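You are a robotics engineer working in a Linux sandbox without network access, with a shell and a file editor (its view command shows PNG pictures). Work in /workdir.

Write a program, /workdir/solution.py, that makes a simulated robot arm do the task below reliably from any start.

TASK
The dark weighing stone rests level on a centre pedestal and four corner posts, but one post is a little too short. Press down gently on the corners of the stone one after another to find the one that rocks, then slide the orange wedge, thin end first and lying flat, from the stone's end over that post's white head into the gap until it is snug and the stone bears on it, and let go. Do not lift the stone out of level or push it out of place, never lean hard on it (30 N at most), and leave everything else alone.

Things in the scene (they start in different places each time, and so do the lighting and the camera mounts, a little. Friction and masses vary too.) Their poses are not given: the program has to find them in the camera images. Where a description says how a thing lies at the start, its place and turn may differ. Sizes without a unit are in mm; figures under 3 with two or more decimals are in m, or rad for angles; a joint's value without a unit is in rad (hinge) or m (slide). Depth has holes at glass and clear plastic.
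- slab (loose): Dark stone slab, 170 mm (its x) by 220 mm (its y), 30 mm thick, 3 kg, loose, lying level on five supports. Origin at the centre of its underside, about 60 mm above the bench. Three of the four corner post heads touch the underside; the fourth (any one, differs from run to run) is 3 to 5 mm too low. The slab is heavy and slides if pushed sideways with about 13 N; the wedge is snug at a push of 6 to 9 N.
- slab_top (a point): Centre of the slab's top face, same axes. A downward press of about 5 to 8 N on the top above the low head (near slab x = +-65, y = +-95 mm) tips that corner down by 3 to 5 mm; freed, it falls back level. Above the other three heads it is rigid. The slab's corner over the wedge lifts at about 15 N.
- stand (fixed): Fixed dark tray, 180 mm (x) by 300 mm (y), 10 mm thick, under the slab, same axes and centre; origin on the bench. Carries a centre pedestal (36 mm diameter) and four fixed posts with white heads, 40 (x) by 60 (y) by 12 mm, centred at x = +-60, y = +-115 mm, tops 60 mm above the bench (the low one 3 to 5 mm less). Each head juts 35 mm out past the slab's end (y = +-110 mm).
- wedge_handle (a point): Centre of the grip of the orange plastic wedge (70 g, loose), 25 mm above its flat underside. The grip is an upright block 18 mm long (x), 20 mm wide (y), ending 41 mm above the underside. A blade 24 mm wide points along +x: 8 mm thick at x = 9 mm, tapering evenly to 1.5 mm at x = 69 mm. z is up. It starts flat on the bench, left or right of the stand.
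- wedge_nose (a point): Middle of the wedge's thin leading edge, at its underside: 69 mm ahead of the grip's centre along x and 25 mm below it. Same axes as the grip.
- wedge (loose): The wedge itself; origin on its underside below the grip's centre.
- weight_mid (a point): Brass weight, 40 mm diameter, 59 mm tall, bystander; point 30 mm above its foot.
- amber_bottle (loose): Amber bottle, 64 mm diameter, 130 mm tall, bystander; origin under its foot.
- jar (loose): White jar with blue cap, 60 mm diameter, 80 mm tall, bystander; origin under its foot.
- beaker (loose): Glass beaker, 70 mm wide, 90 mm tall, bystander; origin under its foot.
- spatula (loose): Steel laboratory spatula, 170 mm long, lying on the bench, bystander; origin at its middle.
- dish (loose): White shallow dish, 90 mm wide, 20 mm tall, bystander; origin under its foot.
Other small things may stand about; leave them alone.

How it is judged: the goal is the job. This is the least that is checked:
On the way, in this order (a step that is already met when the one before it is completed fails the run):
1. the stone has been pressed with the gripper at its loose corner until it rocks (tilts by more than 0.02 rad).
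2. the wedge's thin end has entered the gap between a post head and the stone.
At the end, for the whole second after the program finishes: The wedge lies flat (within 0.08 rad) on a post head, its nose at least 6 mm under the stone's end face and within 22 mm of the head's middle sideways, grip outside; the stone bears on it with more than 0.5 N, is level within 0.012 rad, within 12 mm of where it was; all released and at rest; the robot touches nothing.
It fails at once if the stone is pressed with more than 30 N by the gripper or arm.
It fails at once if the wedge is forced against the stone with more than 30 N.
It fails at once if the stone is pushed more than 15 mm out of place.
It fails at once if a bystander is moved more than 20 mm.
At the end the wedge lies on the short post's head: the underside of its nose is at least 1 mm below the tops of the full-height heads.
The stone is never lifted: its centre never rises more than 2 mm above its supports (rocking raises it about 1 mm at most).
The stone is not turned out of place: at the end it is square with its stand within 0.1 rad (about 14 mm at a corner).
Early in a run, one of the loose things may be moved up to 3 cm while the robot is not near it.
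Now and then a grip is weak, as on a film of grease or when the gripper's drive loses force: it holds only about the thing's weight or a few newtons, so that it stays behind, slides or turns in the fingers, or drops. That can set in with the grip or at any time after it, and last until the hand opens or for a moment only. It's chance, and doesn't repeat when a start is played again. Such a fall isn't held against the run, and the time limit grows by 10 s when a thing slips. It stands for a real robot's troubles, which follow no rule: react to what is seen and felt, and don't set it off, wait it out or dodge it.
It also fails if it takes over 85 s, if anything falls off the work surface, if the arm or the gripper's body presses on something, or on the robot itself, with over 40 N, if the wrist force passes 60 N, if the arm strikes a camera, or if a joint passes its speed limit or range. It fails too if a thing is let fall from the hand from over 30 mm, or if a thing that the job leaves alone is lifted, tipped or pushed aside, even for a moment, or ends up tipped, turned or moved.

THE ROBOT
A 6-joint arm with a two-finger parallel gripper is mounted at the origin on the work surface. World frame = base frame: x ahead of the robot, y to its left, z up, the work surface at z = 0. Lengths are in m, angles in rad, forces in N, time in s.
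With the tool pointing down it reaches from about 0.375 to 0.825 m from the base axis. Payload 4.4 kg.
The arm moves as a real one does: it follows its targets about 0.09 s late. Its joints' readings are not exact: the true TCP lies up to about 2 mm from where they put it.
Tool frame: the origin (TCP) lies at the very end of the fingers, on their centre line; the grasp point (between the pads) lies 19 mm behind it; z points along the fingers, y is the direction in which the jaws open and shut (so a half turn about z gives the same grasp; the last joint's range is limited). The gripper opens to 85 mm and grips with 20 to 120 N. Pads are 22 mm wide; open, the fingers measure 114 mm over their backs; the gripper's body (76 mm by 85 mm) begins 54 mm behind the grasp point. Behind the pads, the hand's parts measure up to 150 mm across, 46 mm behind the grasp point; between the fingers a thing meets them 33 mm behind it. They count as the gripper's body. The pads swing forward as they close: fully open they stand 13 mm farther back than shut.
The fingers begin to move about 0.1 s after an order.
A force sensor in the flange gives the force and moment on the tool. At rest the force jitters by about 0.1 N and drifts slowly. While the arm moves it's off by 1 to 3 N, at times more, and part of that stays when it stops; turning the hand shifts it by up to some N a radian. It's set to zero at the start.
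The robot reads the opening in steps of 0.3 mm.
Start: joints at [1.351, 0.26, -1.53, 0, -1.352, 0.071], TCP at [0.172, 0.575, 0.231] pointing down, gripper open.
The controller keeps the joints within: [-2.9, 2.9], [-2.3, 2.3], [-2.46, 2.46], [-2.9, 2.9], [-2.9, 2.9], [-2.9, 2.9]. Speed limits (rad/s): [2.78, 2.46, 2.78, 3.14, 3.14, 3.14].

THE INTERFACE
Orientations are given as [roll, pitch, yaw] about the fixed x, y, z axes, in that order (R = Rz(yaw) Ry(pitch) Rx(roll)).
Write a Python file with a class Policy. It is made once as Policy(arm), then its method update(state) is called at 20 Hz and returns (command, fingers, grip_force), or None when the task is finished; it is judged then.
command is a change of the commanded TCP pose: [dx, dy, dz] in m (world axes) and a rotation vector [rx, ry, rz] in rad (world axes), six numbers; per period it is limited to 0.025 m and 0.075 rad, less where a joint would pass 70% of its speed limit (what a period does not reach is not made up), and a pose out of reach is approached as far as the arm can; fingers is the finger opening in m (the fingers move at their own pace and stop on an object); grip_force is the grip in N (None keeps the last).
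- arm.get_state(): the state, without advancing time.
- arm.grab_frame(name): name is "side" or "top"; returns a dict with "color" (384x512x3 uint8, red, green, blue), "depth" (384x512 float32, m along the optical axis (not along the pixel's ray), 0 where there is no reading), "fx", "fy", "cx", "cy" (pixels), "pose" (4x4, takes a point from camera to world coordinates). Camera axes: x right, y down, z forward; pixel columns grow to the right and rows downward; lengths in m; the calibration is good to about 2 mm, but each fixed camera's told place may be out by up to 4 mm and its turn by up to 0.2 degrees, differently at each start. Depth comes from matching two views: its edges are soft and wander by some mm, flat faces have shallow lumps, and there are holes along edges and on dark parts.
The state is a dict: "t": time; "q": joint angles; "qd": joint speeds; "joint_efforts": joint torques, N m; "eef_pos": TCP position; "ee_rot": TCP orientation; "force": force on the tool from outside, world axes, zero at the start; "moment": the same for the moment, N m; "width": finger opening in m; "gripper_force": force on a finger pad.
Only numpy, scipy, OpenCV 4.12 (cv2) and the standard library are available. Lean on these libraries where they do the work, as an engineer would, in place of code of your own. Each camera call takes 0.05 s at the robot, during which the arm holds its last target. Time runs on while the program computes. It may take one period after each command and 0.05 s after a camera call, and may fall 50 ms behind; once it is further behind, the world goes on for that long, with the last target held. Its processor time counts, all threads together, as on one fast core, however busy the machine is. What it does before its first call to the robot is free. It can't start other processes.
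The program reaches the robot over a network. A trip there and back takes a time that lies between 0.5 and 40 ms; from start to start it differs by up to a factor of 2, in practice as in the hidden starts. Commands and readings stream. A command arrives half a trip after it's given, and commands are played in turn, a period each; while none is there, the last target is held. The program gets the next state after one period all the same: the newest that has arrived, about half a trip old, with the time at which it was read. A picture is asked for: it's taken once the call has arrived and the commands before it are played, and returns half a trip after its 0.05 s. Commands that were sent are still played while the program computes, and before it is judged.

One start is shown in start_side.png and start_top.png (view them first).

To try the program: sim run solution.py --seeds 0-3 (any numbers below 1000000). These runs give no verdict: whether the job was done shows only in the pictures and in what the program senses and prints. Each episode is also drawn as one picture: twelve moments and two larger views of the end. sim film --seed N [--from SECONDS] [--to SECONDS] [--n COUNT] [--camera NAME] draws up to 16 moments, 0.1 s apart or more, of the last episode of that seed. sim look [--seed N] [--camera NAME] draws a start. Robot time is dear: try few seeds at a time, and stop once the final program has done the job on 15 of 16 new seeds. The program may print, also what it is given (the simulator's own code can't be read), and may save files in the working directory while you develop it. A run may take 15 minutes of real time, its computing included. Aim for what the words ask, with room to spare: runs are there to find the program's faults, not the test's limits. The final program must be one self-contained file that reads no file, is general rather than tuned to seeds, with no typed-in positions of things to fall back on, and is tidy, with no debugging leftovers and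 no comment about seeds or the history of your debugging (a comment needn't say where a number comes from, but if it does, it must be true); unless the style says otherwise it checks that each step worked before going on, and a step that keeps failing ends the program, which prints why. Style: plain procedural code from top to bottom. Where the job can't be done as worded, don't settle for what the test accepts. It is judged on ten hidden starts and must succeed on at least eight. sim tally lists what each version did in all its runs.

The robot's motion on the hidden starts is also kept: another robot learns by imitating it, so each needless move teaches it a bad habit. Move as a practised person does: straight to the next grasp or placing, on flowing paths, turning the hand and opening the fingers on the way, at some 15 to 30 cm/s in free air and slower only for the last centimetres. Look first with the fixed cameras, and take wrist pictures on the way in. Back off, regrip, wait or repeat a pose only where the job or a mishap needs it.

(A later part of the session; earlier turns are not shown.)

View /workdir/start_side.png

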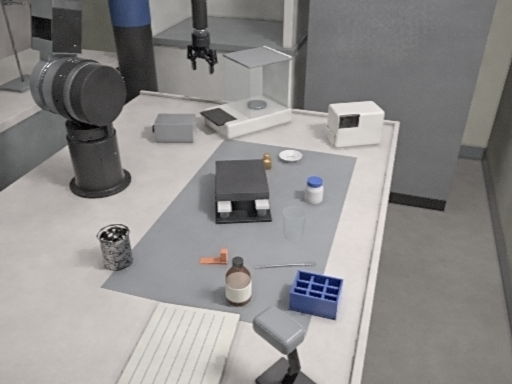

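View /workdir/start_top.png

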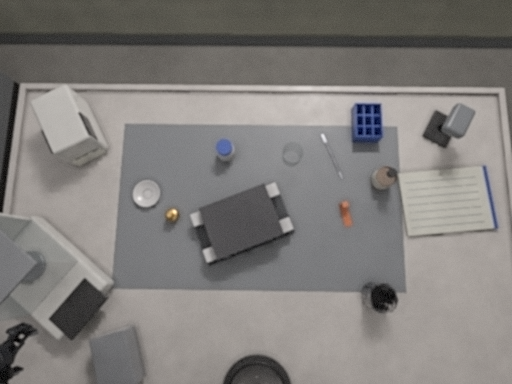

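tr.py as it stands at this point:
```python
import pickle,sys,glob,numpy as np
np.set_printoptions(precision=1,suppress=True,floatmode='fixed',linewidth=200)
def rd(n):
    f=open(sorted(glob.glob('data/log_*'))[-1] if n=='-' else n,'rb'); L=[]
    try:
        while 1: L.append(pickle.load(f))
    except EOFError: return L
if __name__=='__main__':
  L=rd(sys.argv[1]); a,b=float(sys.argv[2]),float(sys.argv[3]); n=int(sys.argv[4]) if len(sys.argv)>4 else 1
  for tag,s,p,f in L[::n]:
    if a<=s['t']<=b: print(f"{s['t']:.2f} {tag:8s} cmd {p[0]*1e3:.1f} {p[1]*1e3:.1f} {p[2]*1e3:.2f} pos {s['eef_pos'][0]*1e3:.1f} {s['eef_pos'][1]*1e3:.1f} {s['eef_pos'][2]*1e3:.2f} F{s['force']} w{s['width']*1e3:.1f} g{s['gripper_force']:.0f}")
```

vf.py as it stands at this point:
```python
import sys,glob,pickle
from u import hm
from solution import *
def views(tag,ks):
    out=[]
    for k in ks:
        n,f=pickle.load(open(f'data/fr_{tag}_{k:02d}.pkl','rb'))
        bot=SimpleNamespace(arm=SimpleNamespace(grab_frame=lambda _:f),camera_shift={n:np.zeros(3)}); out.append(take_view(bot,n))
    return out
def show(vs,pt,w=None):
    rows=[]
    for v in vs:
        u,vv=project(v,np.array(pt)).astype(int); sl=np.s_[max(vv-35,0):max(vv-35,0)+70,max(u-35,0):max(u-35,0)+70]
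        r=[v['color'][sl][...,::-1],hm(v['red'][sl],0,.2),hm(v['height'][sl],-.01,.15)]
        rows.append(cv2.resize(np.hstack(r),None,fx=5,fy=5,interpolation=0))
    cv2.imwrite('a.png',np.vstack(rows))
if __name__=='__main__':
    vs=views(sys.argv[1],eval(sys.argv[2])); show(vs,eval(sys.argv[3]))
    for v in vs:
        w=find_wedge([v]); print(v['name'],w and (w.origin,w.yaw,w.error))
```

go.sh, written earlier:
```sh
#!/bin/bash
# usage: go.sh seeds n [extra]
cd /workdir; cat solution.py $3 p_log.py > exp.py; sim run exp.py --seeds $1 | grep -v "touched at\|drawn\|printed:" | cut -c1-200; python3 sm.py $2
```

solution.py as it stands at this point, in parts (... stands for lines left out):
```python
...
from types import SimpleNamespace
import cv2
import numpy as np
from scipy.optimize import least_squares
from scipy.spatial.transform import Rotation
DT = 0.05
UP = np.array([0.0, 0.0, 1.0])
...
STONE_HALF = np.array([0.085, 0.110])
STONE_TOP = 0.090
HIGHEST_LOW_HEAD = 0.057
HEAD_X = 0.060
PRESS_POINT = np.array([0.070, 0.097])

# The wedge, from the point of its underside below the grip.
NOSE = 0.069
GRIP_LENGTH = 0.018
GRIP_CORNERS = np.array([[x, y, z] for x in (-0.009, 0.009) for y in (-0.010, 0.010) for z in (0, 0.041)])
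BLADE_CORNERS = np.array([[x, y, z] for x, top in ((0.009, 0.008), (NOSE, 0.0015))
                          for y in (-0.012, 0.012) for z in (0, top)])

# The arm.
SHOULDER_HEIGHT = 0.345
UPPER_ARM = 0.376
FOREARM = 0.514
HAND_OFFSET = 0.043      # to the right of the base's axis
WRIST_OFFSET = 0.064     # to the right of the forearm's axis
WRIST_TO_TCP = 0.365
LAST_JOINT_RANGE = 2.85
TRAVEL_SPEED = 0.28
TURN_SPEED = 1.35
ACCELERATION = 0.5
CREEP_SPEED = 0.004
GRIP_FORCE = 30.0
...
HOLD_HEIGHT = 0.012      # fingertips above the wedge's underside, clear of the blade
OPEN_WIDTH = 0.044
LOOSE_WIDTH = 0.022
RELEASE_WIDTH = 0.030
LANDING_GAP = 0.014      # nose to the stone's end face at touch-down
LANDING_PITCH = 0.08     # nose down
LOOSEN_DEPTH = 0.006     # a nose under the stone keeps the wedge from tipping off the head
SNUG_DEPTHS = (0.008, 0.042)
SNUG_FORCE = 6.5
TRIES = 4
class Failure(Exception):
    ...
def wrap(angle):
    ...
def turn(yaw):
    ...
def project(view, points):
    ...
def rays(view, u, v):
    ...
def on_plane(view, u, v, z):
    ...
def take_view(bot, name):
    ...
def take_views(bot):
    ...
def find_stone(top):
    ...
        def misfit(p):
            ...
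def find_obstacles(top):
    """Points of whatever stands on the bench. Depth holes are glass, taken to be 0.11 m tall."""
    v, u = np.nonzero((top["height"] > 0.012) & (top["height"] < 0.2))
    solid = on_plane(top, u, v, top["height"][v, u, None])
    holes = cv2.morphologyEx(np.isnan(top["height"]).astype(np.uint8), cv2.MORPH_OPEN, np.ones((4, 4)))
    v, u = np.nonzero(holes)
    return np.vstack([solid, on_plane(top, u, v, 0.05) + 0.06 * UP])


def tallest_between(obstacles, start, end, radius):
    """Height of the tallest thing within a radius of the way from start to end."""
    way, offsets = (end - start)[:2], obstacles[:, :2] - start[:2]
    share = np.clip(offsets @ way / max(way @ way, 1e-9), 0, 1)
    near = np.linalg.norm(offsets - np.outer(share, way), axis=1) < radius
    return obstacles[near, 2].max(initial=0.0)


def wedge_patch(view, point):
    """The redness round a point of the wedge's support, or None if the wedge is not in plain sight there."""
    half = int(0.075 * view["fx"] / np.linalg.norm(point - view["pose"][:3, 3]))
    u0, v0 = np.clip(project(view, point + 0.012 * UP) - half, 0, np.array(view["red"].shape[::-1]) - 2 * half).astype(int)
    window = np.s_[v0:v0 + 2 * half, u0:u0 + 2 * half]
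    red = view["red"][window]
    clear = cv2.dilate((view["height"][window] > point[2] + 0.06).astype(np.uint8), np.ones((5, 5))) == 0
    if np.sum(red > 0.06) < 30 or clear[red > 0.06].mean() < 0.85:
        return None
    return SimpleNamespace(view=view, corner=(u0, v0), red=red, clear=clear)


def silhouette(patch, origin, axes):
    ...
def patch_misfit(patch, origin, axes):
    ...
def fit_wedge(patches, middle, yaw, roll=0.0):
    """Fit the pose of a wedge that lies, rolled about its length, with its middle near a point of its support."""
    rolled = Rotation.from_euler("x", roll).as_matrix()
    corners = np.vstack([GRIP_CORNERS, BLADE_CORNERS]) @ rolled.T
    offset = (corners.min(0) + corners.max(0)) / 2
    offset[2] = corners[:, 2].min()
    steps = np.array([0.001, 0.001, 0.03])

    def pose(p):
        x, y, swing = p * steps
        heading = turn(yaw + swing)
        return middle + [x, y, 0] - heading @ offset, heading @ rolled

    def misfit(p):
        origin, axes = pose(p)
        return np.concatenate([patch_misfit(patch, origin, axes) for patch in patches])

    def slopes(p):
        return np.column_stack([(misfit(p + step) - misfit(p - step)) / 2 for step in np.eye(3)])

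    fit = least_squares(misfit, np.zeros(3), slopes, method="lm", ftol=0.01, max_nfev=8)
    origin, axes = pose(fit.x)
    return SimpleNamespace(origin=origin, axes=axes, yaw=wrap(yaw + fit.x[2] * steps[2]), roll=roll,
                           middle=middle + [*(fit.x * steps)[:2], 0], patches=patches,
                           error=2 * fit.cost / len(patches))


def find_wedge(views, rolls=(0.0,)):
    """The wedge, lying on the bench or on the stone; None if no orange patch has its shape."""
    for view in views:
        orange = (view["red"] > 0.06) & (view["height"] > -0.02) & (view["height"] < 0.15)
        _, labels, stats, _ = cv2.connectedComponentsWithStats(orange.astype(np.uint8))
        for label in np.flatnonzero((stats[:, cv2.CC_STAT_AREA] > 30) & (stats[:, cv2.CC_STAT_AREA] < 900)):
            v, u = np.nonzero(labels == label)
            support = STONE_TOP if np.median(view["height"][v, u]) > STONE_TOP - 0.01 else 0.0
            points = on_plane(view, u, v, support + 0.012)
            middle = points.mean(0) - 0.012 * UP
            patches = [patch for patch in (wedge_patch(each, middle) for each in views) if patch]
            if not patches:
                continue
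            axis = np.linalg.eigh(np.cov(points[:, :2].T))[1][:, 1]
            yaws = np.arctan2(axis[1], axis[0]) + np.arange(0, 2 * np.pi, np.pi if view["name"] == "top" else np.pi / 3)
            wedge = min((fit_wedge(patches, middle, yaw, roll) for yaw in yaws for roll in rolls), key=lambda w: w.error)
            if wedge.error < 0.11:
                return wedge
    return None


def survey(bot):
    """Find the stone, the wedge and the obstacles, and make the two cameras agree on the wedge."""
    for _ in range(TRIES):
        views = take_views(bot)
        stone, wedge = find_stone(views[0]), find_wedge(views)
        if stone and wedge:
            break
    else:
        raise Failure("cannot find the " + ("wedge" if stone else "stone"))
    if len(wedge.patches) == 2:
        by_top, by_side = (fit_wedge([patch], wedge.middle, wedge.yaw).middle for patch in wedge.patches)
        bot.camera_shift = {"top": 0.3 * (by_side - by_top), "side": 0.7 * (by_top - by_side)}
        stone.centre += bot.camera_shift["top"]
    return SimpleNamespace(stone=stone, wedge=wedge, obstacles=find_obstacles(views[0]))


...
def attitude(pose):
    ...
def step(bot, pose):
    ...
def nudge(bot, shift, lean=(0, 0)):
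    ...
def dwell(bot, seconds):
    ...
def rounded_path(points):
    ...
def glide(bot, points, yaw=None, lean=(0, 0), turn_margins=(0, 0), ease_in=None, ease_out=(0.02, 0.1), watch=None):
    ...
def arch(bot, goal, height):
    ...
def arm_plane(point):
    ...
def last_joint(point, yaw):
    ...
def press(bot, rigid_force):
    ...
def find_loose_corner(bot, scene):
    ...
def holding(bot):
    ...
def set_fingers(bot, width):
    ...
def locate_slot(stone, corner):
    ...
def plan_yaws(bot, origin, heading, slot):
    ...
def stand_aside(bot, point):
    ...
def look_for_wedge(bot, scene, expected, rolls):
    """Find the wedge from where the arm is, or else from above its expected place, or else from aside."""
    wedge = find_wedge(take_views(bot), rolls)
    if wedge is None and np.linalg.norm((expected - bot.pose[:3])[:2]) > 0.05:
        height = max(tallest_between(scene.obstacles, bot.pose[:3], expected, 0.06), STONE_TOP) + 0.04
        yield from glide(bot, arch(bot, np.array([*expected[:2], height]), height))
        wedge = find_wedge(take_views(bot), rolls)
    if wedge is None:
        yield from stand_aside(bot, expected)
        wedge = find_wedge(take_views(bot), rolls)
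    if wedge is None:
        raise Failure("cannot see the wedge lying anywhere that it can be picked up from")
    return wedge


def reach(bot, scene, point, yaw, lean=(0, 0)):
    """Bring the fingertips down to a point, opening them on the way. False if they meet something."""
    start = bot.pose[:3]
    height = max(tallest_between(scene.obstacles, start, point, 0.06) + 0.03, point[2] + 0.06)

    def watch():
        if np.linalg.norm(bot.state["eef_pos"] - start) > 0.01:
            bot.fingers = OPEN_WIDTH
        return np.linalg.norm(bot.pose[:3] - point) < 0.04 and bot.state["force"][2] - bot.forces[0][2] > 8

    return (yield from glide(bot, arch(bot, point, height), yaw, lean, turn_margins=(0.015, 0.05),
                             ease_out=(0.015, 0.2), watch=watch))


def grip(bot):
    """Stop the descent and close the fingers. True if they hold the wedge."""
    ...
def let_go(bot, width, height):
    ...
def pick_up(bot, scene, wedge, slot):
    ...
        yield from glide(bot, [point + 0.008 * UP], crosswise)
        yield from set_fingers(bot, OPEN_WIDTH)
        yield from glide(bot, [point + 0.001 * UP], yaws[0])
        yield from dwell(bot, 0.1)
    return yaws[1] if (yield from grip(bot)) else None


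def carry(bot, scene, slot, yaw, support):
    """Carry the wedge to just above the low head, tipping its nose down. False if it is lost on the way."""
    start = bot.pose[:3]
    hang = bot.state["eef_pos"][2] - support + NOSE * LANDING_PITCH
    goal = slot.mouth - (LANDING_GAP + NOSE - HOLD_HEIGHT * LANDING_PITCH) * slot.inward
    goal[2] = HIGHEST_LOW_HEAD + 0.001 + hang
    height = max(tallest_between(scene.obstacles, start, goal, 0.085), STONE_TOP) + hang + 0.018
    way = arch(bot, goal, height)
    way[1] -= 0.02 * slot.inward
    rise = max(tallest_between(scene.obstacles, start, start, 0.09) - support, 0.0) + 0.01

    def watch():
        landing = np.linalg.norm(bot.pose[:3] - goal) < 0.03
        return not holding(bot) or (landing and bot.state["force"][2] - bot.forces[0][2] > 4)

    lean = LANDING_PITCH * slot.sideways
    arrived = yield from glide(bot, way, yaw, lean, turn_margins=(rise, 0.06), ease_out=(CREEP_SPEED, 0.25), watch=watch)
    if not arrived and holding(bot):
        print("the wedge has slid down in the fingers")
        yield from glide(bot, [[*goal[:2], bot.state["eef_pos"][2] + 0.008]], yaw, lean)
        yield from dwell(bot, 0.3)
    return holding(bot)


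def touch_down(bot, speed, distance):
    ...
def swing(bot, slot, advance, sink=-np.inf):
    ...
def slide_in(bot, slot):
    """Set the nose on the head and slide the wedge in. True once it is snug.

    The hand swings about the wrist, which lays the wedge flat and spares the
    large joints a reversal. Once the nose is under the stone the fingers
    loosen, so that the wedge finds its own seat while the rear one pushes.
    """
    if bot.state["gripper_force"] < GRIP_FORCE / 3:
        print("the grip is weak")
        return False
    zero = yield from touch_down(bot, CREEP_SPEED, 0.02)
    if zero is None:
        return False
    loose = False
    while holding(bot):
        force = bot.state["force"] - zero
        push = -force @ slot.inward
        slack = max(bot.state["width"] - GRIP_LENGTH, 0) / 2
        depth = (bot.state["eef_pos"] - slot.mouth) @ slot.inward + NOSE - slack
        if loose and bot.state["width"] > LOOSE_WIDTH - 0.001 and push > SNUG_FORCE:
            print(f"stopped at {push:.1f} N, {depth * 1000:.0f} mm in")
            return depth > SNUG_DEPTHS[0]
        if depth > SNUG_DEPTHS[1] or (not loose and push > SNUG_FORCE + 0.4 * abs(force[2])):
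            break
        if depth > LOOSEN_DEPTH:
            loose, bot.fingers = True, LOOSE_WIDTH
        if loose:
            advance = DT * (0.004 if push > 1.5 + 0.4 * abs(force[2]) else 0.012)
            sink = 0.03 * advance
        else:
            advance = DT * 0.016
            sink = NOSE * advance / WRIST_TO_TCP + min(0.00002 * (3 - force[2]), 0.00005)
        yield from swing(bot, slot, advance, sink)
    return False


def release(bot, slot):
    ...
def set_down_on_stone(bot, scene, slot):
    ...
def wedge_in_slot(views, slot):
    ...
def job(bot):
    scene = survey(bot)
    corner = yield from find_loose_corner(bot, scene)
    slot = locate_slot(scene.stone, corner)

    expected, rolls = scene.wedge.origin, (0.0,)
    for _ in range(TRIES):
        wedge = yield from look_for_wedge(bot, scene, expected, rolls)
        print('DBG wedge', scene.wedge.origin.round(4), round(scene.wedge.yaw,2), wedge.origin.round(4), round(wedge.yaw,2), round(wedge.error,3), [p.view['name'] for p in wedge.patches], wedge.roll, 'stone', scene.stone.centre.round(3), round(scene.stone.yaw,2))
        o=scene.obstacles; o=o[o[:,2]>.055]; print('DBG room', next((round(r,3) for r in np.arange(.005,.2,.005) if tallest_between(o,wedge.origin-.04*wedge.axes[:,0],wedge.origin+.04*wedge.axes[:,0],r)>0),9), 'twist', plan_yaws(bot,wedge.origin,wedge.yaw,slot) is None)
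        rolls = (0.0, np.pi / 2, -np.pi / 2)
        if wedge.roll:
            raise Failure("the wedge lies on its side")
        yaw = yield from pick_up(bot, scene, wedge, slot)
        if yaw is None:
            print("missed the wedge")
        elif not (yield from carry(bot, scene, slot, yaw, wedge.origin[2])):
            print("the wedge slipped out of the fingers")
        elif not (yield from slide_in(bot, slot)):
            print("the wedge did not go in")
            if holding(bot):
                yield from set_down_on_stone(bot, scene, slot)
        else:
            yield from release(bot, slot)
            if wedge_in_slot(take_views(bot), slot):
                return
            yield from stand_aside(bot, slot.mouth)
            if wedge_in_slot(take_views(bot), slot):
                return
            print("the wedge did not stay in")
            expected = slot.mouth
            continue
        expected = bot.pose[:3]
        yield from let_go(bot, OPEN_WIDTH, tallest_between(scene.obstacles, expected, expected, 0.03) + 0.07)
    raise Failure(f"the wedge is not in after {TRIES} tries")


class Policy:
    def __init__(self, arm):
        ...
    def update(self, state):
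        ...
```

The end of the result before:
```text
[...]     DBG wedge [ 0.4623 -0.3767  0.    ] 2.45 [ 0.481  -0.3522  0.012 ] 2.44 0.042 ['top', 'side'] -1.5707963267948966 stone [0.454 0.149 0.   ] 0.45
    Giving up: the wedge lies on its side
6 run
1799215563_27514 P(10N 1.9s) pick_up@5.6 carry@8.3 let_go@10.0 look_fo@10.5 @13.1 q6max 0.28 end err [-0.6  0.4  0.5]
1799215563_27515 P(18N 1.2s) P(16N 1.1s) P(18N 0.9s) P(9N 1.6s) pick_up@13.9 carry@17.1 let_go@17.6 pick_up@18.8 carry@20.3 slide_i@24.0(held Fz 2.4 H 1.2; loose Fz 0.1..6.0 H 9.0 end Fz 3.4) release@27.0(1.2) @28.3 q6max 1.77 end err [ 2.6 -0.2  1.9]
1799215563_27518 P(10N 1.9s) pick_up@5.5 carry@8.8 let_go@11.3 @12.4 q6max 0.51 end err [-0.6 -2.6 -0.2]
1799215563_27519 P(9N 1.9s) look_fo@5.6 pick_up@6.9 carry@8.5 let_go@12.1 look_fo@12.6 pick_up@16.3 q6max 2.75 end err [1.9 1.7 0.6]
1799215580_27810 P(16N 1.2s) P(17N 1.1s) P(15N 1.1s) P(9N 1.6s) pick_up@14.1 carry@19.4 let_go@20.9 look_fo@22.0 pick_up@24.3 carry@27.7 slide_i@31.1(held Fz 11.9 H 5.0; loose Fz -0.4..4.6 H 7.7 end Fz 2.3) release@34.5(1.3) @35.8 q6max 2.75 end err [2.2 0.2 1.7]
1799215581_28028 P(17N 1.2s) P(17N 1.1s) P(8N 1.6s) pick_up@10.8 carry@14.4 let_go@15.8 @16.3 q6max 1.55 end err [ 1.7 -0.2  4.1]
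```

```bash
cd /workdir; cat > wk.py <<'E'
from tr import *
import itertools
n_=0
for n in sorted(glob.glob('data/log_*'))[int(sys.argv[1]):]:
    L=rd(n)
    for tag,g in itertools.groupby(enumerate(L),lambda x:x[1][0].split('/')[0]):
        g=list(g)
        if tag=='carry':
            n_+=1
            i=g[0][0]; k=i
            while k<len(L) and L[k][3]==0 : k+=1
            G=np.array([x[1]['gripper_force'] for x in L[i:k]])
            if G.min()<22: print(n[9:-4],'t',round(L[i][1]['t'],1),'first low at',np.argmax(G<22)/20,'of',len(G)/20,G[max(np.argmax(G<22)-2,0):][:14],'z',round(L[i+np.argmax(G<22)][1]['eef_pos'][2],3))
print(n_)
E
python3 wk.py 0; python3 -c "
import cv2,numpy as np,glob
ims=[cv2.imread(sorted(glob.glob(f'pics/film_*_{s}.png'),key=lambda p:int(p.split('_')[1]))[-1])[675:] for s in (8,10,11,13)]
cv2.imwrite('a.png',np.vstack(ims))"
```

View /workdir/a.png

```text
1799215263_12540 t 14.1 first low at 0.2 of 0.5 [32.0 30.7 13.7  3.2  2.5  2.2  1.7  0.1] z 0.016
1799215404_16031 t 8.5 first low at 4.15 of 6.25 [31.6 31.5 13.2  5.2  3.9  3.7  3.4  3.0  2.8  3.8  4.1  4.2  4.2 36.8] z 0.078
1799215424_17369 t 19.4 first low at 0.2 of 0.5 [31.5 30.4 12.2  4.4  3.6  3.2  2.0  0.0] z 0.02
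1799215429_17777 t 8.4 first low at 0.25 of 0.5 [30.2 23.0  7.1  5.9  5.0  3.8  0.0] z 0.017
1799215429_17777 t 11.7 first low at 0.25 of 6.3 [30.3 30.0 13.7 11.2 10.8 10.8 10.8 10.8 10.8 10.8 10.8 10.8 10.8 10.8] z 0.016
1799215563_27514 t 8.3 first low at 1.35 of 1.7 [29.8 29.8  0.1  0.0  0.0  0.0  0.0  0.0  0.0] z 0.132
1799215563_27515 t 17.1 first low at 0.25 of 0.5 [30.7 30.2  5.7  4.2  3.4  2.6  0.0] z 0.017
1799215563_27515 t 20.3 first low at 0.25 of 5.7 [31.2 23.0 12.0 10.9 10.7 10.7 10.7 10.7 10.7 10.7 10.7 10.7 10.7 10.7] z 0.017
1799215563_27518 t 8.8 first low at 2.1 of 2.45 [30.0 30.0  0.0  0.0  0.0  0.0  0.0  0.0  0.0] z 0.138
1799215563_27519 t 8.5 first low at 1.55 of 3.6 [31.5 31.5 18.4 15.2 14.8 14.8 14.8 14.8 14.8 14.8 14.8 14.8 14.8 14.8] z 0.11
1799215580_27810 t 19.4 first low at 1.15 of 1.5 [30.2 30.2  0.0  0.0  0.0  0.0  0.0  0.0  0.0] z 0.148
1799215581_28028 t 14.4 first low at 1.05 of 1.4 [30.1 30.1  0.0  0.0  0.0  0.0  0.0  0.0  0.0] z 0.135
30
```

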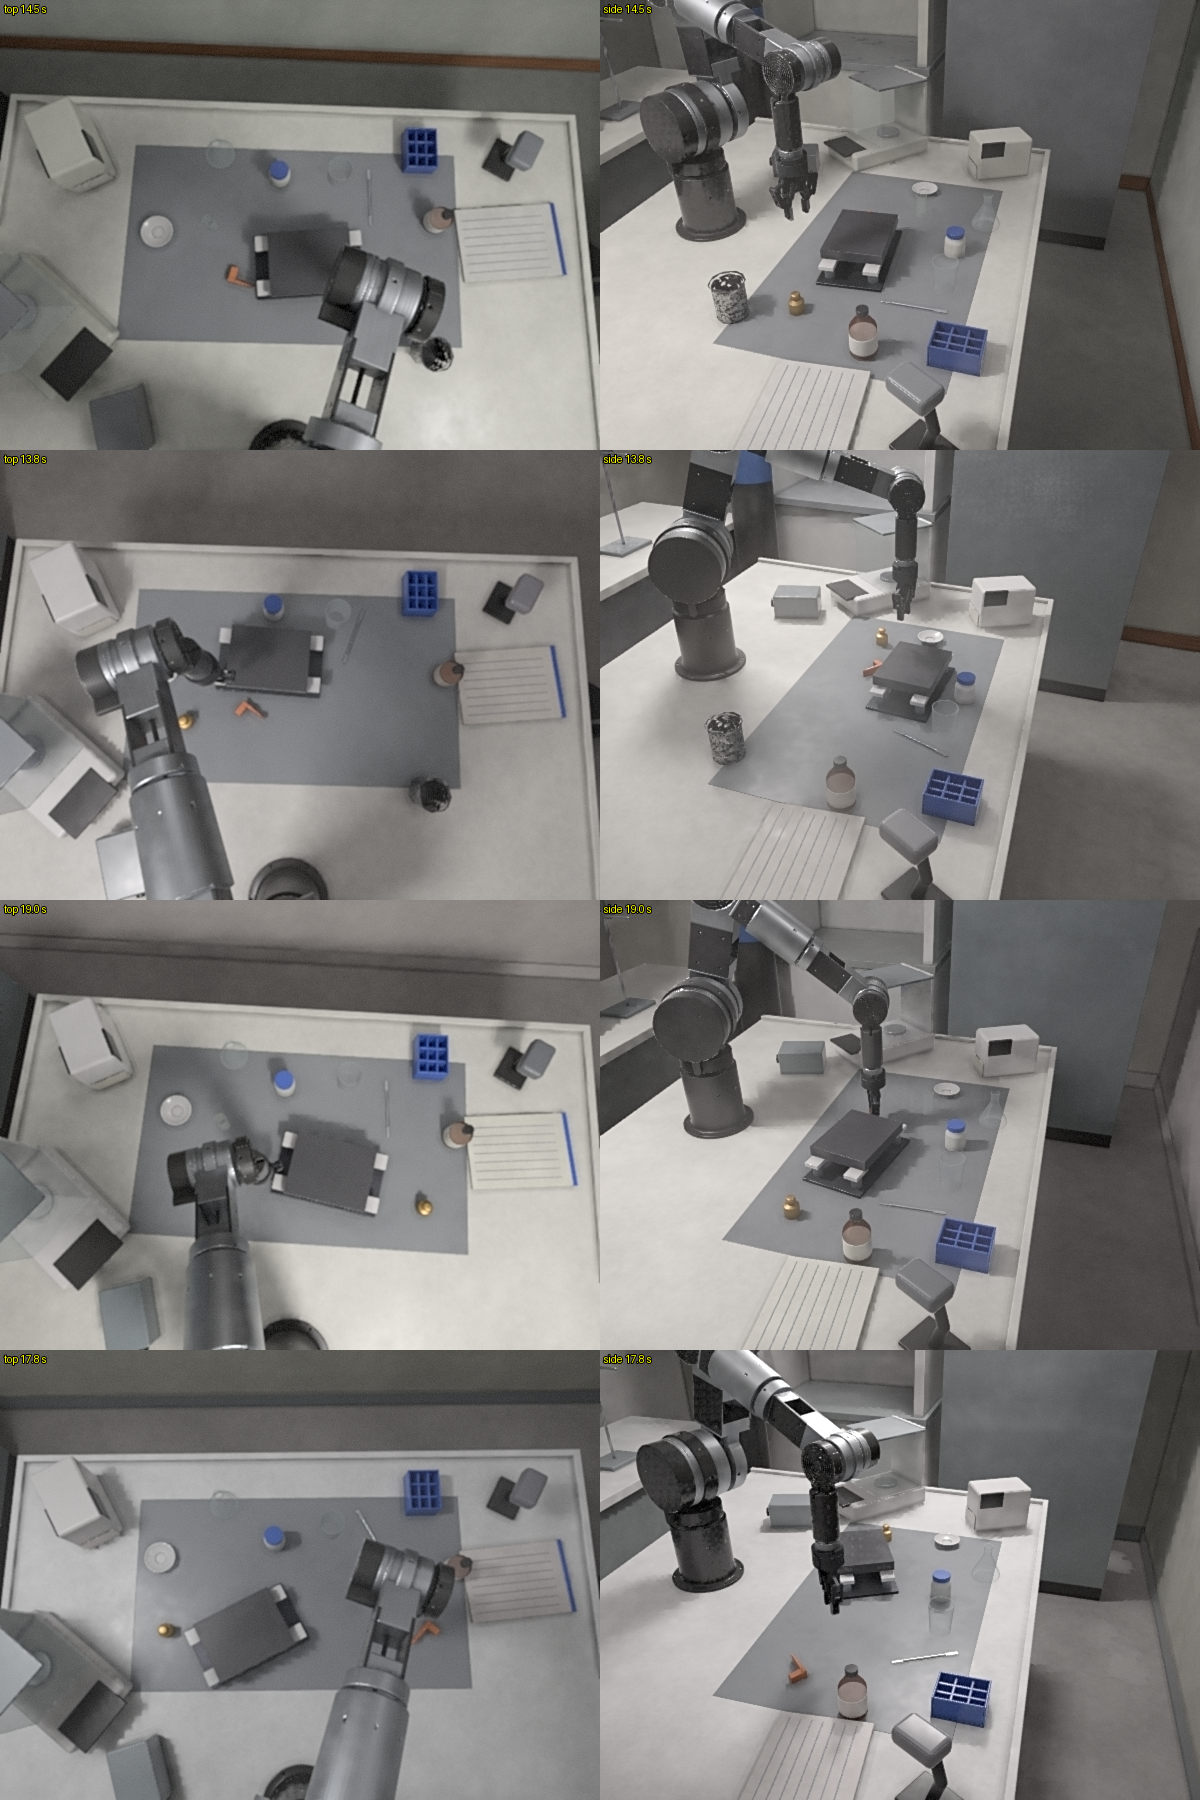

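```bash
cd /workdir; python3 - <<'E'
s=open('solution.py').read()
def rep(a,b):
    global s
    assert a in s,a
    s=s.replace(a,b)
def cut(a,b,new):
    global s
    i=s.index(a); j=s.index(b,i); s=s[:i]+new+s[j:]
rep("    if bot.state[\"gripper_force\"] < GRIP_FORCE / 3:\n        print(\"the grip is weak\")\n        return False\n","")
rep('''    """Points of whatever stands on the bench. Depth holes are glass, taken to be 0.11 m tall."""
    v, u = np.nonzero((top["height"] > 0.012) & (top["height"] < 0.2))''','''    """Points of whatever stands on the bench but the wedge. Depth holes are glass, taken to be 0.11 m tall."""
    wedge = cv2.dilate((cv2.blur(top["red"], (3, 3)) > 0.1).astype(np.uint8), np.ones((9, 9))) > 0
    v, u = np.nonzero((top["height"] > 0.012) & (top["height"] < 0.2) & ~wedge)''')
rep("def wedge_patch(",'''def room_for_hand(obstacles, point, yaw):
    """Whether the open hand, pointing down with its fingertips at a point, is clear of the obstacles."""
    across, along, height = ((obstacles - point) @ turn(yaw)).T
    fingers = (np.abs(across) < 0.02) & (height > np.interp(np.abs(along), [0.037, 0.068], [0.012, 0.06], right=1))
    body = (np.hypot(across, along) < 0.046) & (height > 0.07)
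    return np.sum(fingers | body) < 3


def wedge_patch(''')
rep("if wedge.error < 0.11:","if wedge.error < tolerance:"); rep("def find_wedge(views, rolls=(0.0,)):","def find_wedge(views, rolls=(0.0,), tolerance=0.07):")
rep("find_stone(views[0]), find_wedge(views)","find_stone(views[0]), find_wedge(views, tolerance=0.12)")
rep('''        yield from stand_aside(bot, expected)
        wedge = find_wedge(take_views(bot), rolls)''','''        yield from stand_aside(bot, expected)
        wedge = find_wedge(take_views(bot), rolls, tolerance=0.12)''')
rep('''def reach(bot, scene, point, yaw, lean=(0, 0)):
    """Bring the fingertips down to a point, opening them on the way. False if they meet something."""
''','''def reach(bot, scene, point, yaw):
    """Bring the fingertips down to a point, opening them on the way. False if they meet something."""
    if not room_for_hand(scene.obstacles, point, yaw):
        raise Failure("the wedge lies too close to something else to be gripped")
''')
rep("arch(bot, point, height), yaw, lean, turn","arch(bot, point, height), yaw, turn")
rep("def carry(",'''def stand_up(bot, scene, wedge):
    """Pick up a wedge that lies on its side, roll it most of the way upright and let it settle on the stone."""
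    outward, leftward, _ = arm_plane(scene.stone.centre)
    heading = -np.sign(wedge.roll) * outward
    spot = SimpleNamespace(mouth=scene.stone.centre + 0.04 * heading, inward=heading,
                           yaw=np.arctan2(heading[1], heading[0]))
    at_wedge, at_stone = plan_yaws(bot, wedge.origin, wedge.yaw, spot)
    point = wedge.origin + 0.026 * wedge.axes[:, 2]
    point[2] = wedge.middle[2] + 0.003
    if (yield from reach(bot, scene, point, at_wedge)) and (yield from grip(bot)):
        goal = spot.mouth - NOSE * heading + (STONE_TOP + 0.03) * UP
        yield from glide(bot, arch(bot, goal, 0.18), at_stone, STAND_UP_LEAN * outward, turn_margins=(0.1, 0.04),
                         ease_out=(0.008, 0.3), watch=lambda: not holding(bot))
        yield from dwell(bot, 0.3)


def carry(''')
rep("outward, leftward, _ = arm_plane(scene.stone.centre)","outward = arm_plane(scene.stone.centre)[0]")
rep("TRIES = 4","STAND_UP_LEAN = 1.2\nTRIES = 5")
rep('''        if wedge.roll:
            raise Failure("the wedge lies on its side")
        yaw = yield from pick_up(bot, scene, wedge, slot)
        if yaw is None:''','''        if wedge.roll:
            print("the wedge lies on its side")
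            yield from stand_up(bot, scene, wedge)
        elif (yaw := (yield from pick_up(bot, scene, wedge, slot))) is None:''')
rep("tallest_between(scene.obstacles, expected, expected, 0.03) + 0.07","tallest_between(scene.obstacles, expected, expected, 0.03) + 0.08")
cut("        o=scene.obstacles;","        rolls = (0.0, np.pi / 2","")
open('solution.py','w').write(s)
E
sed -i 's/frac=\[.*%6\]/frac=[.1,.35,.6,.85,.97,.2][int(abs(scene.stone.yaw)*1e4)%6]/' p_drop.py; ./go.sh 8,10,11,13 4 p_drop.py
```

```text
seed 8: ran (14.4 s)
  peaks (forces smoothed over 0.04 s; joint_speed as a share of its limit): {'wrist_N': 11.92, 'joint_speed': 0.27}
    /workdir/data/log_1799215700_32319
    DBG wedge [0.3731 0.297  0.    ] -0.6 [0.39   0.2981 0.    ] -0.6 0.019 ['side'] 0.0 stone [ 0.523 -0.049  0.   ] 0.08
    INJECT drop 0.6 [0.428 0.203 0.128]
    the wedge slipped out of the fingers
    Giving up: cannot see the wedge lying anywhere that it can be picked up from
seed 10: ran (30.5 s, 0.28 s of it while the program computed)
  peaks (forces smoothed over 0.04 s; joint_speed as a share of its limit): {'wrist_N': 11.95, 'joint_speed': 0.43}
    /workdir/data/log_1799215700_32321
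    DBG wedge [ 0.4461 -0.2103  0.    ] -2.47 [ 0.4523 -0.2298  0.    ] -2.47 0.015 ['top', 'side'] 0.0 stone [0.642 0.074 0.   ] -0.05
    INJECT drop 0.6 [0.536 0.081 0.135]
    the wedge slipped out of the fingers
    DBG wedge [ 0.4461 -0.2103  0.    ] -2.47 [0.5224 0.128  0.012 ] -1.68 0.047 ['top', 'side'] 1.5707963267948966 stone [0.642 0.074 0.   ] -0.05
    the wedge lies on its side
    DBG wedge [ 0.4461 -0.2103  0.    ] -2.47 [0.6747 0.0697 0.09  ] -2.94 0.043 ['side'] 0.0 stone [0.642 0.074 0.   ] -0.05
    stopped at 7.5 N, 24 mm in
seed 11: ran (17.47 s)
  peaks (forces smoothed over 0.04 s; joint_speed as a share of its limit): {'wrist_N': 11.39, 'joint_speed': 0.48}
    /workdir/data/log_1799215700_32322
    DBG wedge [0.4103 0.1626 0.    ] 1.66 [0.4034 0.1857 0.    ] 1.68 0.015 ['side'] 0.0 stone [ 0.498 -0.08   0.   ] -0.15
    INJECT drop 0.97 [0.468 0.124 0.09 ]
    the wedge slipped out of the fingers
    Giving up: cannot see the wedge lying anywhere that it can be picked up from
seed 13: ran (26.77 s)
  peaks (forces smoothed over 0.04 s; joint_speed as a share of its limit): {'wrist_N': 17.45, 'joint_speed': 0.31}
    /workdir/data/log_1799215700_32320
    DBG wedge [ 0.4623 -0.3767  0.    ] 2.45 [ 0.4574 -0.4035  0.    ] 2.47 0.013 ['top', 'side'] 0.0 stone [0.454 0.149 0.   ] 0.45
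    the wedge slipped out of the fingers
    DBG wedge [ 0.4623 -0.3767  0.    ] 2.45 [ 0.4516 -0.3996  0.    ] 2.44 0.01 ['side'] 0.0 stone [0.454 0.149 0.   ] 0.45
    stopped at 7.1 N, 23 mm in
4 run
1799215700_32319 P(10N 1.9s) pick_up@5.6 carry@8.3 let_go@10.0 look_fo@10.4 @13.0 q6max 0.29 end err [-0.6  0.4  0.6]
1799215700_32320 P(17N 1.2s) P(17N 1.1s) P(8N 1.6s) pick_up@10.8 carry@14.4 let_go@14.9 pick_up@15.9 carry@17.3 slide_i@20.6(held Fz 13.9 H 6.1; loose Fz 0.3..5.5 H 8.0 end Fz 3.4) release@24.1(1.8) @25.4 q6max 1.55 end err [2.4 0.5 2.8]
1799215700_32321 P(10N 1.9s) pick_up@5.5 carry@8.8 let_go@11.3 stand_u@12.5 let_go@18.2 pick_up@20.0 carry@21.4 slide_i@23.9(held Fz 7.6 H 3.7; loose Fz 0.4..4.1 H 7.9 end Fz 3.7) release@27.8(1.8) @29.1 q6max 1.57 end err [1.8 1.8 2.8]
1799215700_32322 P(9N 1.9s) look_fo@5.6 pick_up@6.9 carry@8.5 let_go@11.9 look_fo@12.4 @16.1 q6max 2.75 end err [-0.9  0.9  0.1]
```

View /workdir/pics/film_32_10.png

```bash
cd /workdir; ls -t pics | head -5; ls data | grep "fr_1799215700_323\(19\|22\)"; python3 vf.py 1799215700_32319 6,7 .45,.17,0; cp a.png b.png; python3 vf.py 1799215700_32322 8,9 .47,.12,0; python3 -c "
import cv2,numpy as np; cv2.imwrite('a.png',np.vstack([cv2.imread('b.png'),cv2.imread('a.png')]))"
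```

View /workdir/a.png

```text
The path /workdir/pics/film_32_10.png does not exist. Please provide a valid path.
```

```text
film_43_13.png
film_43_11.png
film_43_10.png
film_43_8.png
film_39_13.png
fr_1799215700_32319_00.pkl
fr_1799215700_32319_01.pkl
fr_1799215700_32319_02.pkl
fr_1799215700_32319_03.pkl
fr_1799215700_32319_04.pkl
fr_1799215700_32319_05.pkl
fr_1799215700_32319_06.pkl
fr_1799215700_32319_07.pkl
fr_1799215700_32322_00.pkl
fr_1799215700_32322_01.pkl
fr_1799215700_32322_02.pkl
fr_1799215700_32322_03.pkl
fr_1799215700_32322_04.pkl
fr_1799215700_32322_05.pkl
fr_1799215700_32322_06.pkl
fr_1799215700_32322_07.pkl
fr_1799215700_32322_08.pkl
fr_1799215700_32322_09.pkl
top None
side None
top None
side None
```

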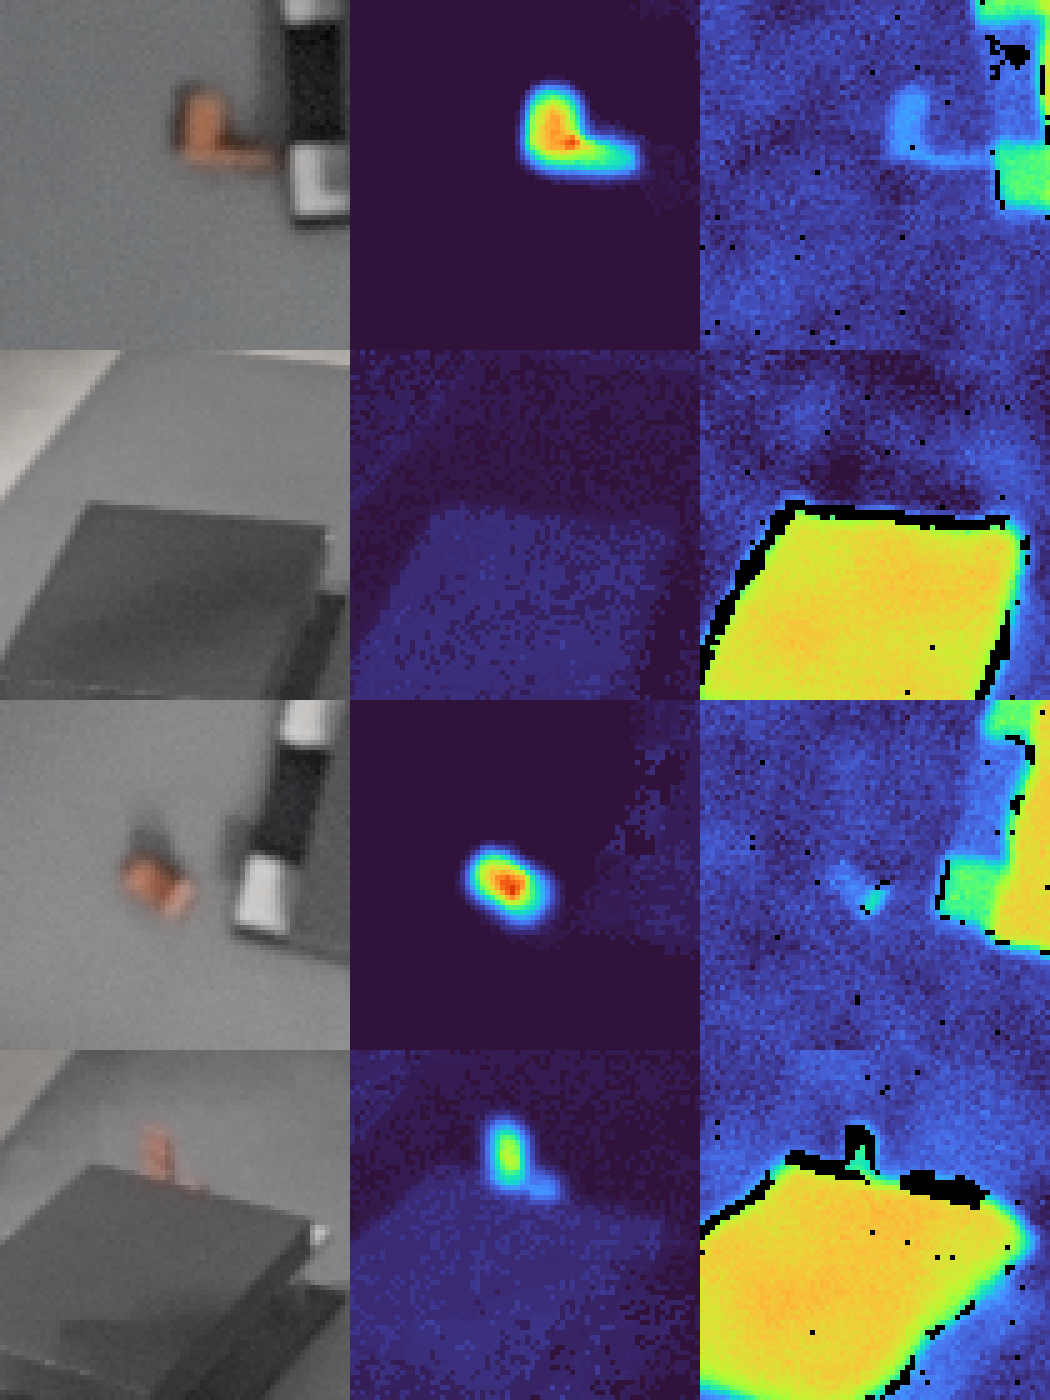

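```bash
cd /workdir; cat > d.py <<'E'
from vf import *
import time
vs=views('1799215700_32319',[6,7]); v0=vs[0]
v,u=np.nonzero((v0['red']>.06)&(v0['height']>-.02)&(v0['height']<.15)); m=on_plane(v0,u,v,.012); m=m[(abs(m[:,0]-.45)<.1)&(abs(m[:,1]-.17)<.1)].mean(0)-.012*UP
p=[wedge_patch(v0,m)]; print(m,p[0] is not None)
for roll in(-np.pi/2,np.pi/2):
  for y in np.arange(-3,3.2,.5):
    w=fit_wedge(p,m,y,roll); print(round(roll,1),y,w.origin.round(3),round(w.yaw,2),round(w.error,3))
E
python3 d.py
```

View /workdir/pics/film_43_10.png

```text
[4.76704942e-01 1.48227092e-01 1.21430643e-17] True
-1.6 -3.0 [0.479 0.172 0.012] -2.66 0.348
-1.6 -2.5 [0.469 0.169 0.012] -2.21 0.259
-1.6 -2.0 [0.462 0.158 0.012] -1.64 0.085
-1.6 -1.5 [0.461 0.155 0.012] -1.51 0.081
-1.6 -1.0 [0.46  0.152 0.012] -1.32 0.115
-1.6 -0.5 [0.459 0.139 0.012] -0.72 0.281
-1.6 0.0 [0.472 0.128 0.012] 0.13 0.378
-1.6 0.5 [0.482 0.129 0.012] 0.98 0.403
-1.6 1.0 [0.485 0.129 0.012] 1.39 0.46
-1.6 1.5 [0.491 0.131 0.012] 1.6 0.455
-1.6 2.0 [0.494 0.14  0.012] 1.95 0.394
-1.6 2.5 [0.494 0.164 0.012] 2.86 0.422
-1.6 3.0 [0.486 0.171 0.012] -2.95 0.391
1.6 -3.0 [0.492 0.14  0.012] -2.79 0.263
1.6 -2.5 [0.493 0.142 0.012] -2.53 0.217
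1.6 -2.0 [0.494 0.143 0.012] -2.33 0.204
1.6 -1.5 [0.5   0.155 0.012] -1.68 0.278
1.6 -1.0 [0.494 0.165 0.012] -1.08 0.248
1.6 -0.5 [0.481 0.168 0.012] -0.57 0.215
1.6 0.0 [0.469 0.164 0.012] -0.05 0.185
1.6 0.5 [0.462 0.158 0.012] 0.23 0.227
1.6 1.0 [0.457 0.152 0.012] 0.46 0.305
1.6 1.5 [0.454 0.137 0.012] 0.97 0.485
1.6 2.0 [0.456 0.133 0.012] 1.4 0.57
1.6 2.5 [0.478 0.131 0.012] 2.6 0.348
1.6 3.0 [0.49  0.136 0.012] -3.01 0.296
```

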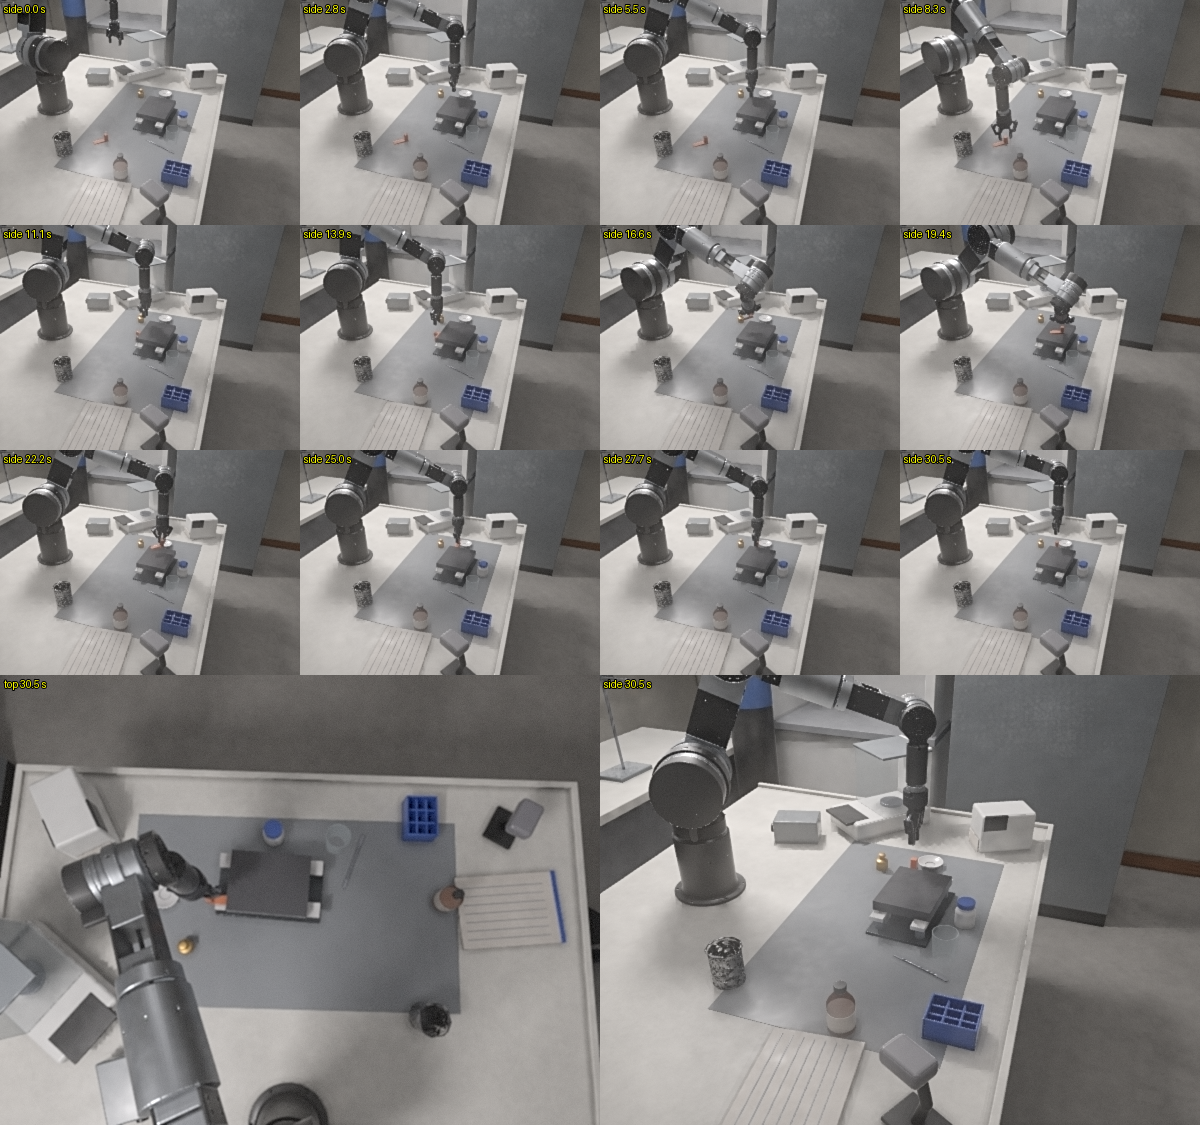

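```bash
cd /workdir; python3 - <<'E'
s=open('solution.py').read()
def rep(a,b):
    global s
    assert a in s,a
    s=s.replace(a,b)
def cut(a,b,new):
    global s
    i=s.index(a); j=s.index(b,i); s=s[:i]+new+s[j:]
cut("    corners = np.vstack([GRIP","    steps =",'''    offset = rolled @ WEDGE_MIDDLE
    offset[2] = (BLADE_CORNERS @ rolled.T)[:, 2].min()
''')
rep("GRIP_CORNERS = ","WEDGE_MIDDLE = np.array([0.022, 0.0, 0.012])\nGRIP_CORNERS = ")
cut("            yaws = np.arctan2(axis","            if wedge.error <",'''            starts = 2 if view["name"] == "top" and len(rolls) == 1 else 6
            yaws = np.arctan2(axis[1], axis[0]) + np.arange(starts) * 2 * np.pi / starts
            rough = min((fit_wedge(patches, middle, yaw, roll) for yaw in yaws for roll in rolls),
                        key=lambda fit: fit.error)
            wedge = fit_wedge(patches, rough.middle, rough.yaw, rough.roll)
''')
open('solution.py','w').write(s)
E
cat > d.py <<'E'
from vf import *
import time
vs=views('1799215700_32319',[6,7]); t=time.time(); w=find_wedge(vs,(0,np.pi/2,-np.pi/2),.12); print(w.origin,w.yaw,w.roll,w.error,time.time()-t)
print(find_wedge(views('1799215700_32322',[8,9]),(0,np.pi/2,-np.pi/2),.12))
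seen=set()
for n in sorted(glob.glob('data/fr_*_00.pkl')):
    vs=views(n[8:-7],[0,1]); st=find_stone(vs[0]); k=tuple(st.centre.round(3))
    if k in seen: continue
    seen.add(k); t=time.time(); w=find_wedge(vs,tolerance=.12); t=time.time()-t; ob=find_obstacles(vs[0]); a=find_wedge(vs[1:]); b=find_wedge(vs[:1])
    print(w.origin.round(4)[:2],round(w.yaw,2),round(w.error,3),len(w.patches),'%.3f'%t,'side',a and (round(a.yaw,2),round(a.error,3)),'top',round(b.yaw,2),room_for_hand(ob,w.origin+.012*UP,w.yaw+np.pi/2),room_for_hand(ob,w.origin+.012*UP,w.yaw),tallest_between(ob,w.origin,w.origin,.09).round(3))
E
OMP_NUM_THREADS=1 python3 d.py
cat > p_inj.py <<'E'

_td=touch_down; _carry=carry; _n=[0,0]
def _mode(bot): return bot.mode
def carry(bot,scene,slot,yaw,support):
    _n[0]+=1; bot.mode=int(scene.wedge.origin[0]*1e3)%2
    if _n[0]==1 and bot.mode==1:
        print('INJECT wedge hangs 9 mm lower than believed'); support+=.009
    return (yield from _carry(bot,scene,slot,yaw,support))
def touch_down(bot,speed,distance):
    _n[1]+=1; z=yield from _td(bot,speed,distance)
    if _n[1]==1 and bot.mode==0:
        print('INJECT nose too high'); yield from glide(bot,[bot.pose[:3]+.009*UP],lean=bot.pose[4:]); yield from dwell(bot,.5)
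    return z
E
./go.sh 8-11 4 p_inj.py
```

```text
[0.4620483  0.15643866 0.012     ] -1.5711377007830976 -1.5707963267948966 0.07887191614755994 0.15236496925354004
None
[0.5101 0.2725] -2.54 0.045 2 0.023 side (np.float64(-2.58), np.float64(0.042)) top -2.53 True True 0.0
[0.368  0.2574] 0.25 0.024 2 0.022 side (np.float64(0.3), np.float64(0.023)) top 0.24 True True 0.0
[ 0.3825 -0.3218] 1.8 0.048 2 0.022 side (np.float64(1.8), np.float64(0.025)) top 1.78 True True 0.0
[0.4714 0.4161] -2.63 0.027 2 0.020 side (np.float64(-2.68), np.float64(0.026)) top -2.62 True True 0.0
[0.577  0.3137] 2.8 0.049 2 0.020 side (np.float64(2.78), np.float64(0.032)) top 2.8 True True 0.11
[ 0.4618 -0.2448] 0.93 0.031 2 0.021 side (np.float64(0.96), np.float64(0.028)) top 0.92 True True 0.0
[0.4687 0.2099] 0.34 0.024 2 0.021 side (np.float64(0.38), np.float64(0.026)) top 0.33 True True 0.0
[ 0.5057 -0.3   ] 1.2 0.034 2 0.021 side (np.float64(1.24), np.float64(0.043)) top 1.17 True True 0.0
[0.3736 0.2951] -0.57 0.033 2 0.022 side (np.float64(-0.59), np.float64(0.017)) top -0.6 True True 0.0
[ 0.4449 -0.2091] -2.44 0.056 2 0.026 side (np.float64(-2.46), np.float64(0.013)) top -2.44 True True 0.0
[0.4837 0.3341] 0.45 0.067 2 0.024 side (np.float64(0.51), np.float64(0.019)) top 0.47 True True 0.0
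[0.4103 0.1633] 1.66 0.023 2 0.022 side (np.float64(1.64), np.float64(0.014)) top 1.66 True True 0.014
[0.5815 0.3503] -0.58 0.068 2 0.027 side (np.float64(-0.91), np.float64(0.041)) top -0.66 True True 0.022
[ 0.4622 -0.3768] 2.43 0.035 2 0.025 side (np.float64(2.44), np.float64(0.012)) top 2.47 True True 0.012
[ 0.5037 -0.2269] 2.2 0.032 2 0.040 side (np.float64(2.25), np.float64(0.013)) top 2.23 True True 0.0
[ 0.5297 -0.2028] 0.28 0.018 2 0.025 side (np.float64(0.31), np.float64(0.04)) top 0.26 True True 0.0
seed 8: ran (18.63 s)
  peaks (forces smoothed over 0.04 s; joint_speed as a share of its limit): {'wrist_N': 14.78, 'joint_speed': 0.27}
    /workdir/data/log_1799215779_3065
    DBG wedge [0.3736 0.2951 0.    ] -0.57 [0.3898 0.2984 0.    ] -0.6 0.019 ['side'] 0.0 stone [ 0.523 -0.05   0.   ] 0.08
    INJECT wedge hangs 9 mm lower than believed
    the wedge has slid down in the fingers
    stopped at 6.8 N, 22 mm in
seed 9: ran (28.02 s)
  peaks (forces smoothed over 0.04 s; joint_speed as a share of its limit): {'wrist_N': 23.44, 'joint_speed': 0.38}
    /workdir/data/log_1799215778_3063
    DBG wedge [0.4837 0.3341 0.    ] 0.45 [0.5063 0.3434 0.    ] 0.48 0.016 ['top', 'side'] 0.0 stone [0.521 0.042 0.   ] -0.19
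    INJECT wedge hangs 9 mm lower than believed
    the wedge has slid down in the fingers
    stopped at 7.6 N, 16 mm in
seed 10: ran (31.45 s, 0.05 s of it while the program computed)
  peaks (forces smoothed over 0.04 s; joint_speed as a share of its limit): {'wrist_N': 18.31, 'joint_speed': 0.2}
    /workdir/data/log_1799215778_3066
    DBG wedge [ 0.4449 -0.2091  0.    ] -2.44 [ 0.4521 -0.2297  0.    ] -2.46 0.015 ['top', 'side'] 0.0 stone [0.642 0.074 0.   ] -0.05
    INJECT nose too high
    the wedge did not go in
    DBG wedge [ 0.4449 -0.2091  0.    ] -2.44 [0.6477 0.1455 0.09  ] -1.65 0.031 ['side'] 0.0 stone [0.642 0.074 0.   ] -0.05
    stopped at 7.6 N, 24 mm in
seed 11: stopped at 22.09 s: the force at the wrist passed 60 N (22.09 s, 0.07 s of it while the program computed)
  peaks (forces smoothed over 0.04 s; joint_speed as a share of its limit): {'wrist_N': 73.4, 'joint_speed': 0.48}
    /workdir/data/log_1799215779_3067
    DBG wedge [0.4103 0.1633 0.    ] 1.66 [0.4035 0.1861 0.    ] 1.67 0.015 ['side'] 0.0 stone [ 0.498 -0.08   0.   ] -0.15
    INJECT nose too high
    the wedge did not go in
    DBG wedge [0.4103 0.1633 0.    ] 1.66 [0.5036 0.007  0.09  ] -1.8 0.044 ['side'] 0.0 stone [ 0.498 -0.08   0.   ] -0.15
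    missed the wedge
4 run
1799215778_3063 P(18N 1.2s) P(15N 1.1s) P(18N 0.9s) P(9N 1.6s) pick_up@13.9 carry@17.1 slide_i@20.7(held Fz 25.8 H 11.4; loose Fz 0.2..5.3 H 7.8 end Fz 3.5) release@25.3(2.2) @26.6 q6max 1.76 end err [2.5 0.5 1.6]
1799215778_3066 P(10N 1.9s) pick_up@5.5 carry@8.8 slide_i@12.7(held Fz 4.2 H 16.9) set_dow@15.4 let_go@20.1 pick_up@21.4 carry@22.8 slide_i@24.9(held Fz 7.8 H 3.2; loose Fz -0.7..5.0 H 8.0 end Fz 2.7) release@28.7(2.2) @30.0 q6max 0.52 end err [1.8 1.9 2.8]
1799215779_3065 P(9N 1.9s) pick_up@5.6 carry@8.3 slide_i@10.8(held Fz 10.5 H 4.7; loose Fz -0.3..4.6 H 7.9 end Fz 3.5) release@15.9(1.4) @17.2 q6max 0.29 end err [1.8 2.9 1.5]
1799215779_3067 P(9N 1.9s) look_fo@5.6 pick_up@6.9 carry@8.5 slide_i@12.1(held Fz 5.5 H 18.8) set_dow@14.9 let_go@19.9 pick_up@21.3 let_go@22.1 q6max 2.90 end err [-2.4 23.2 11.3]
```

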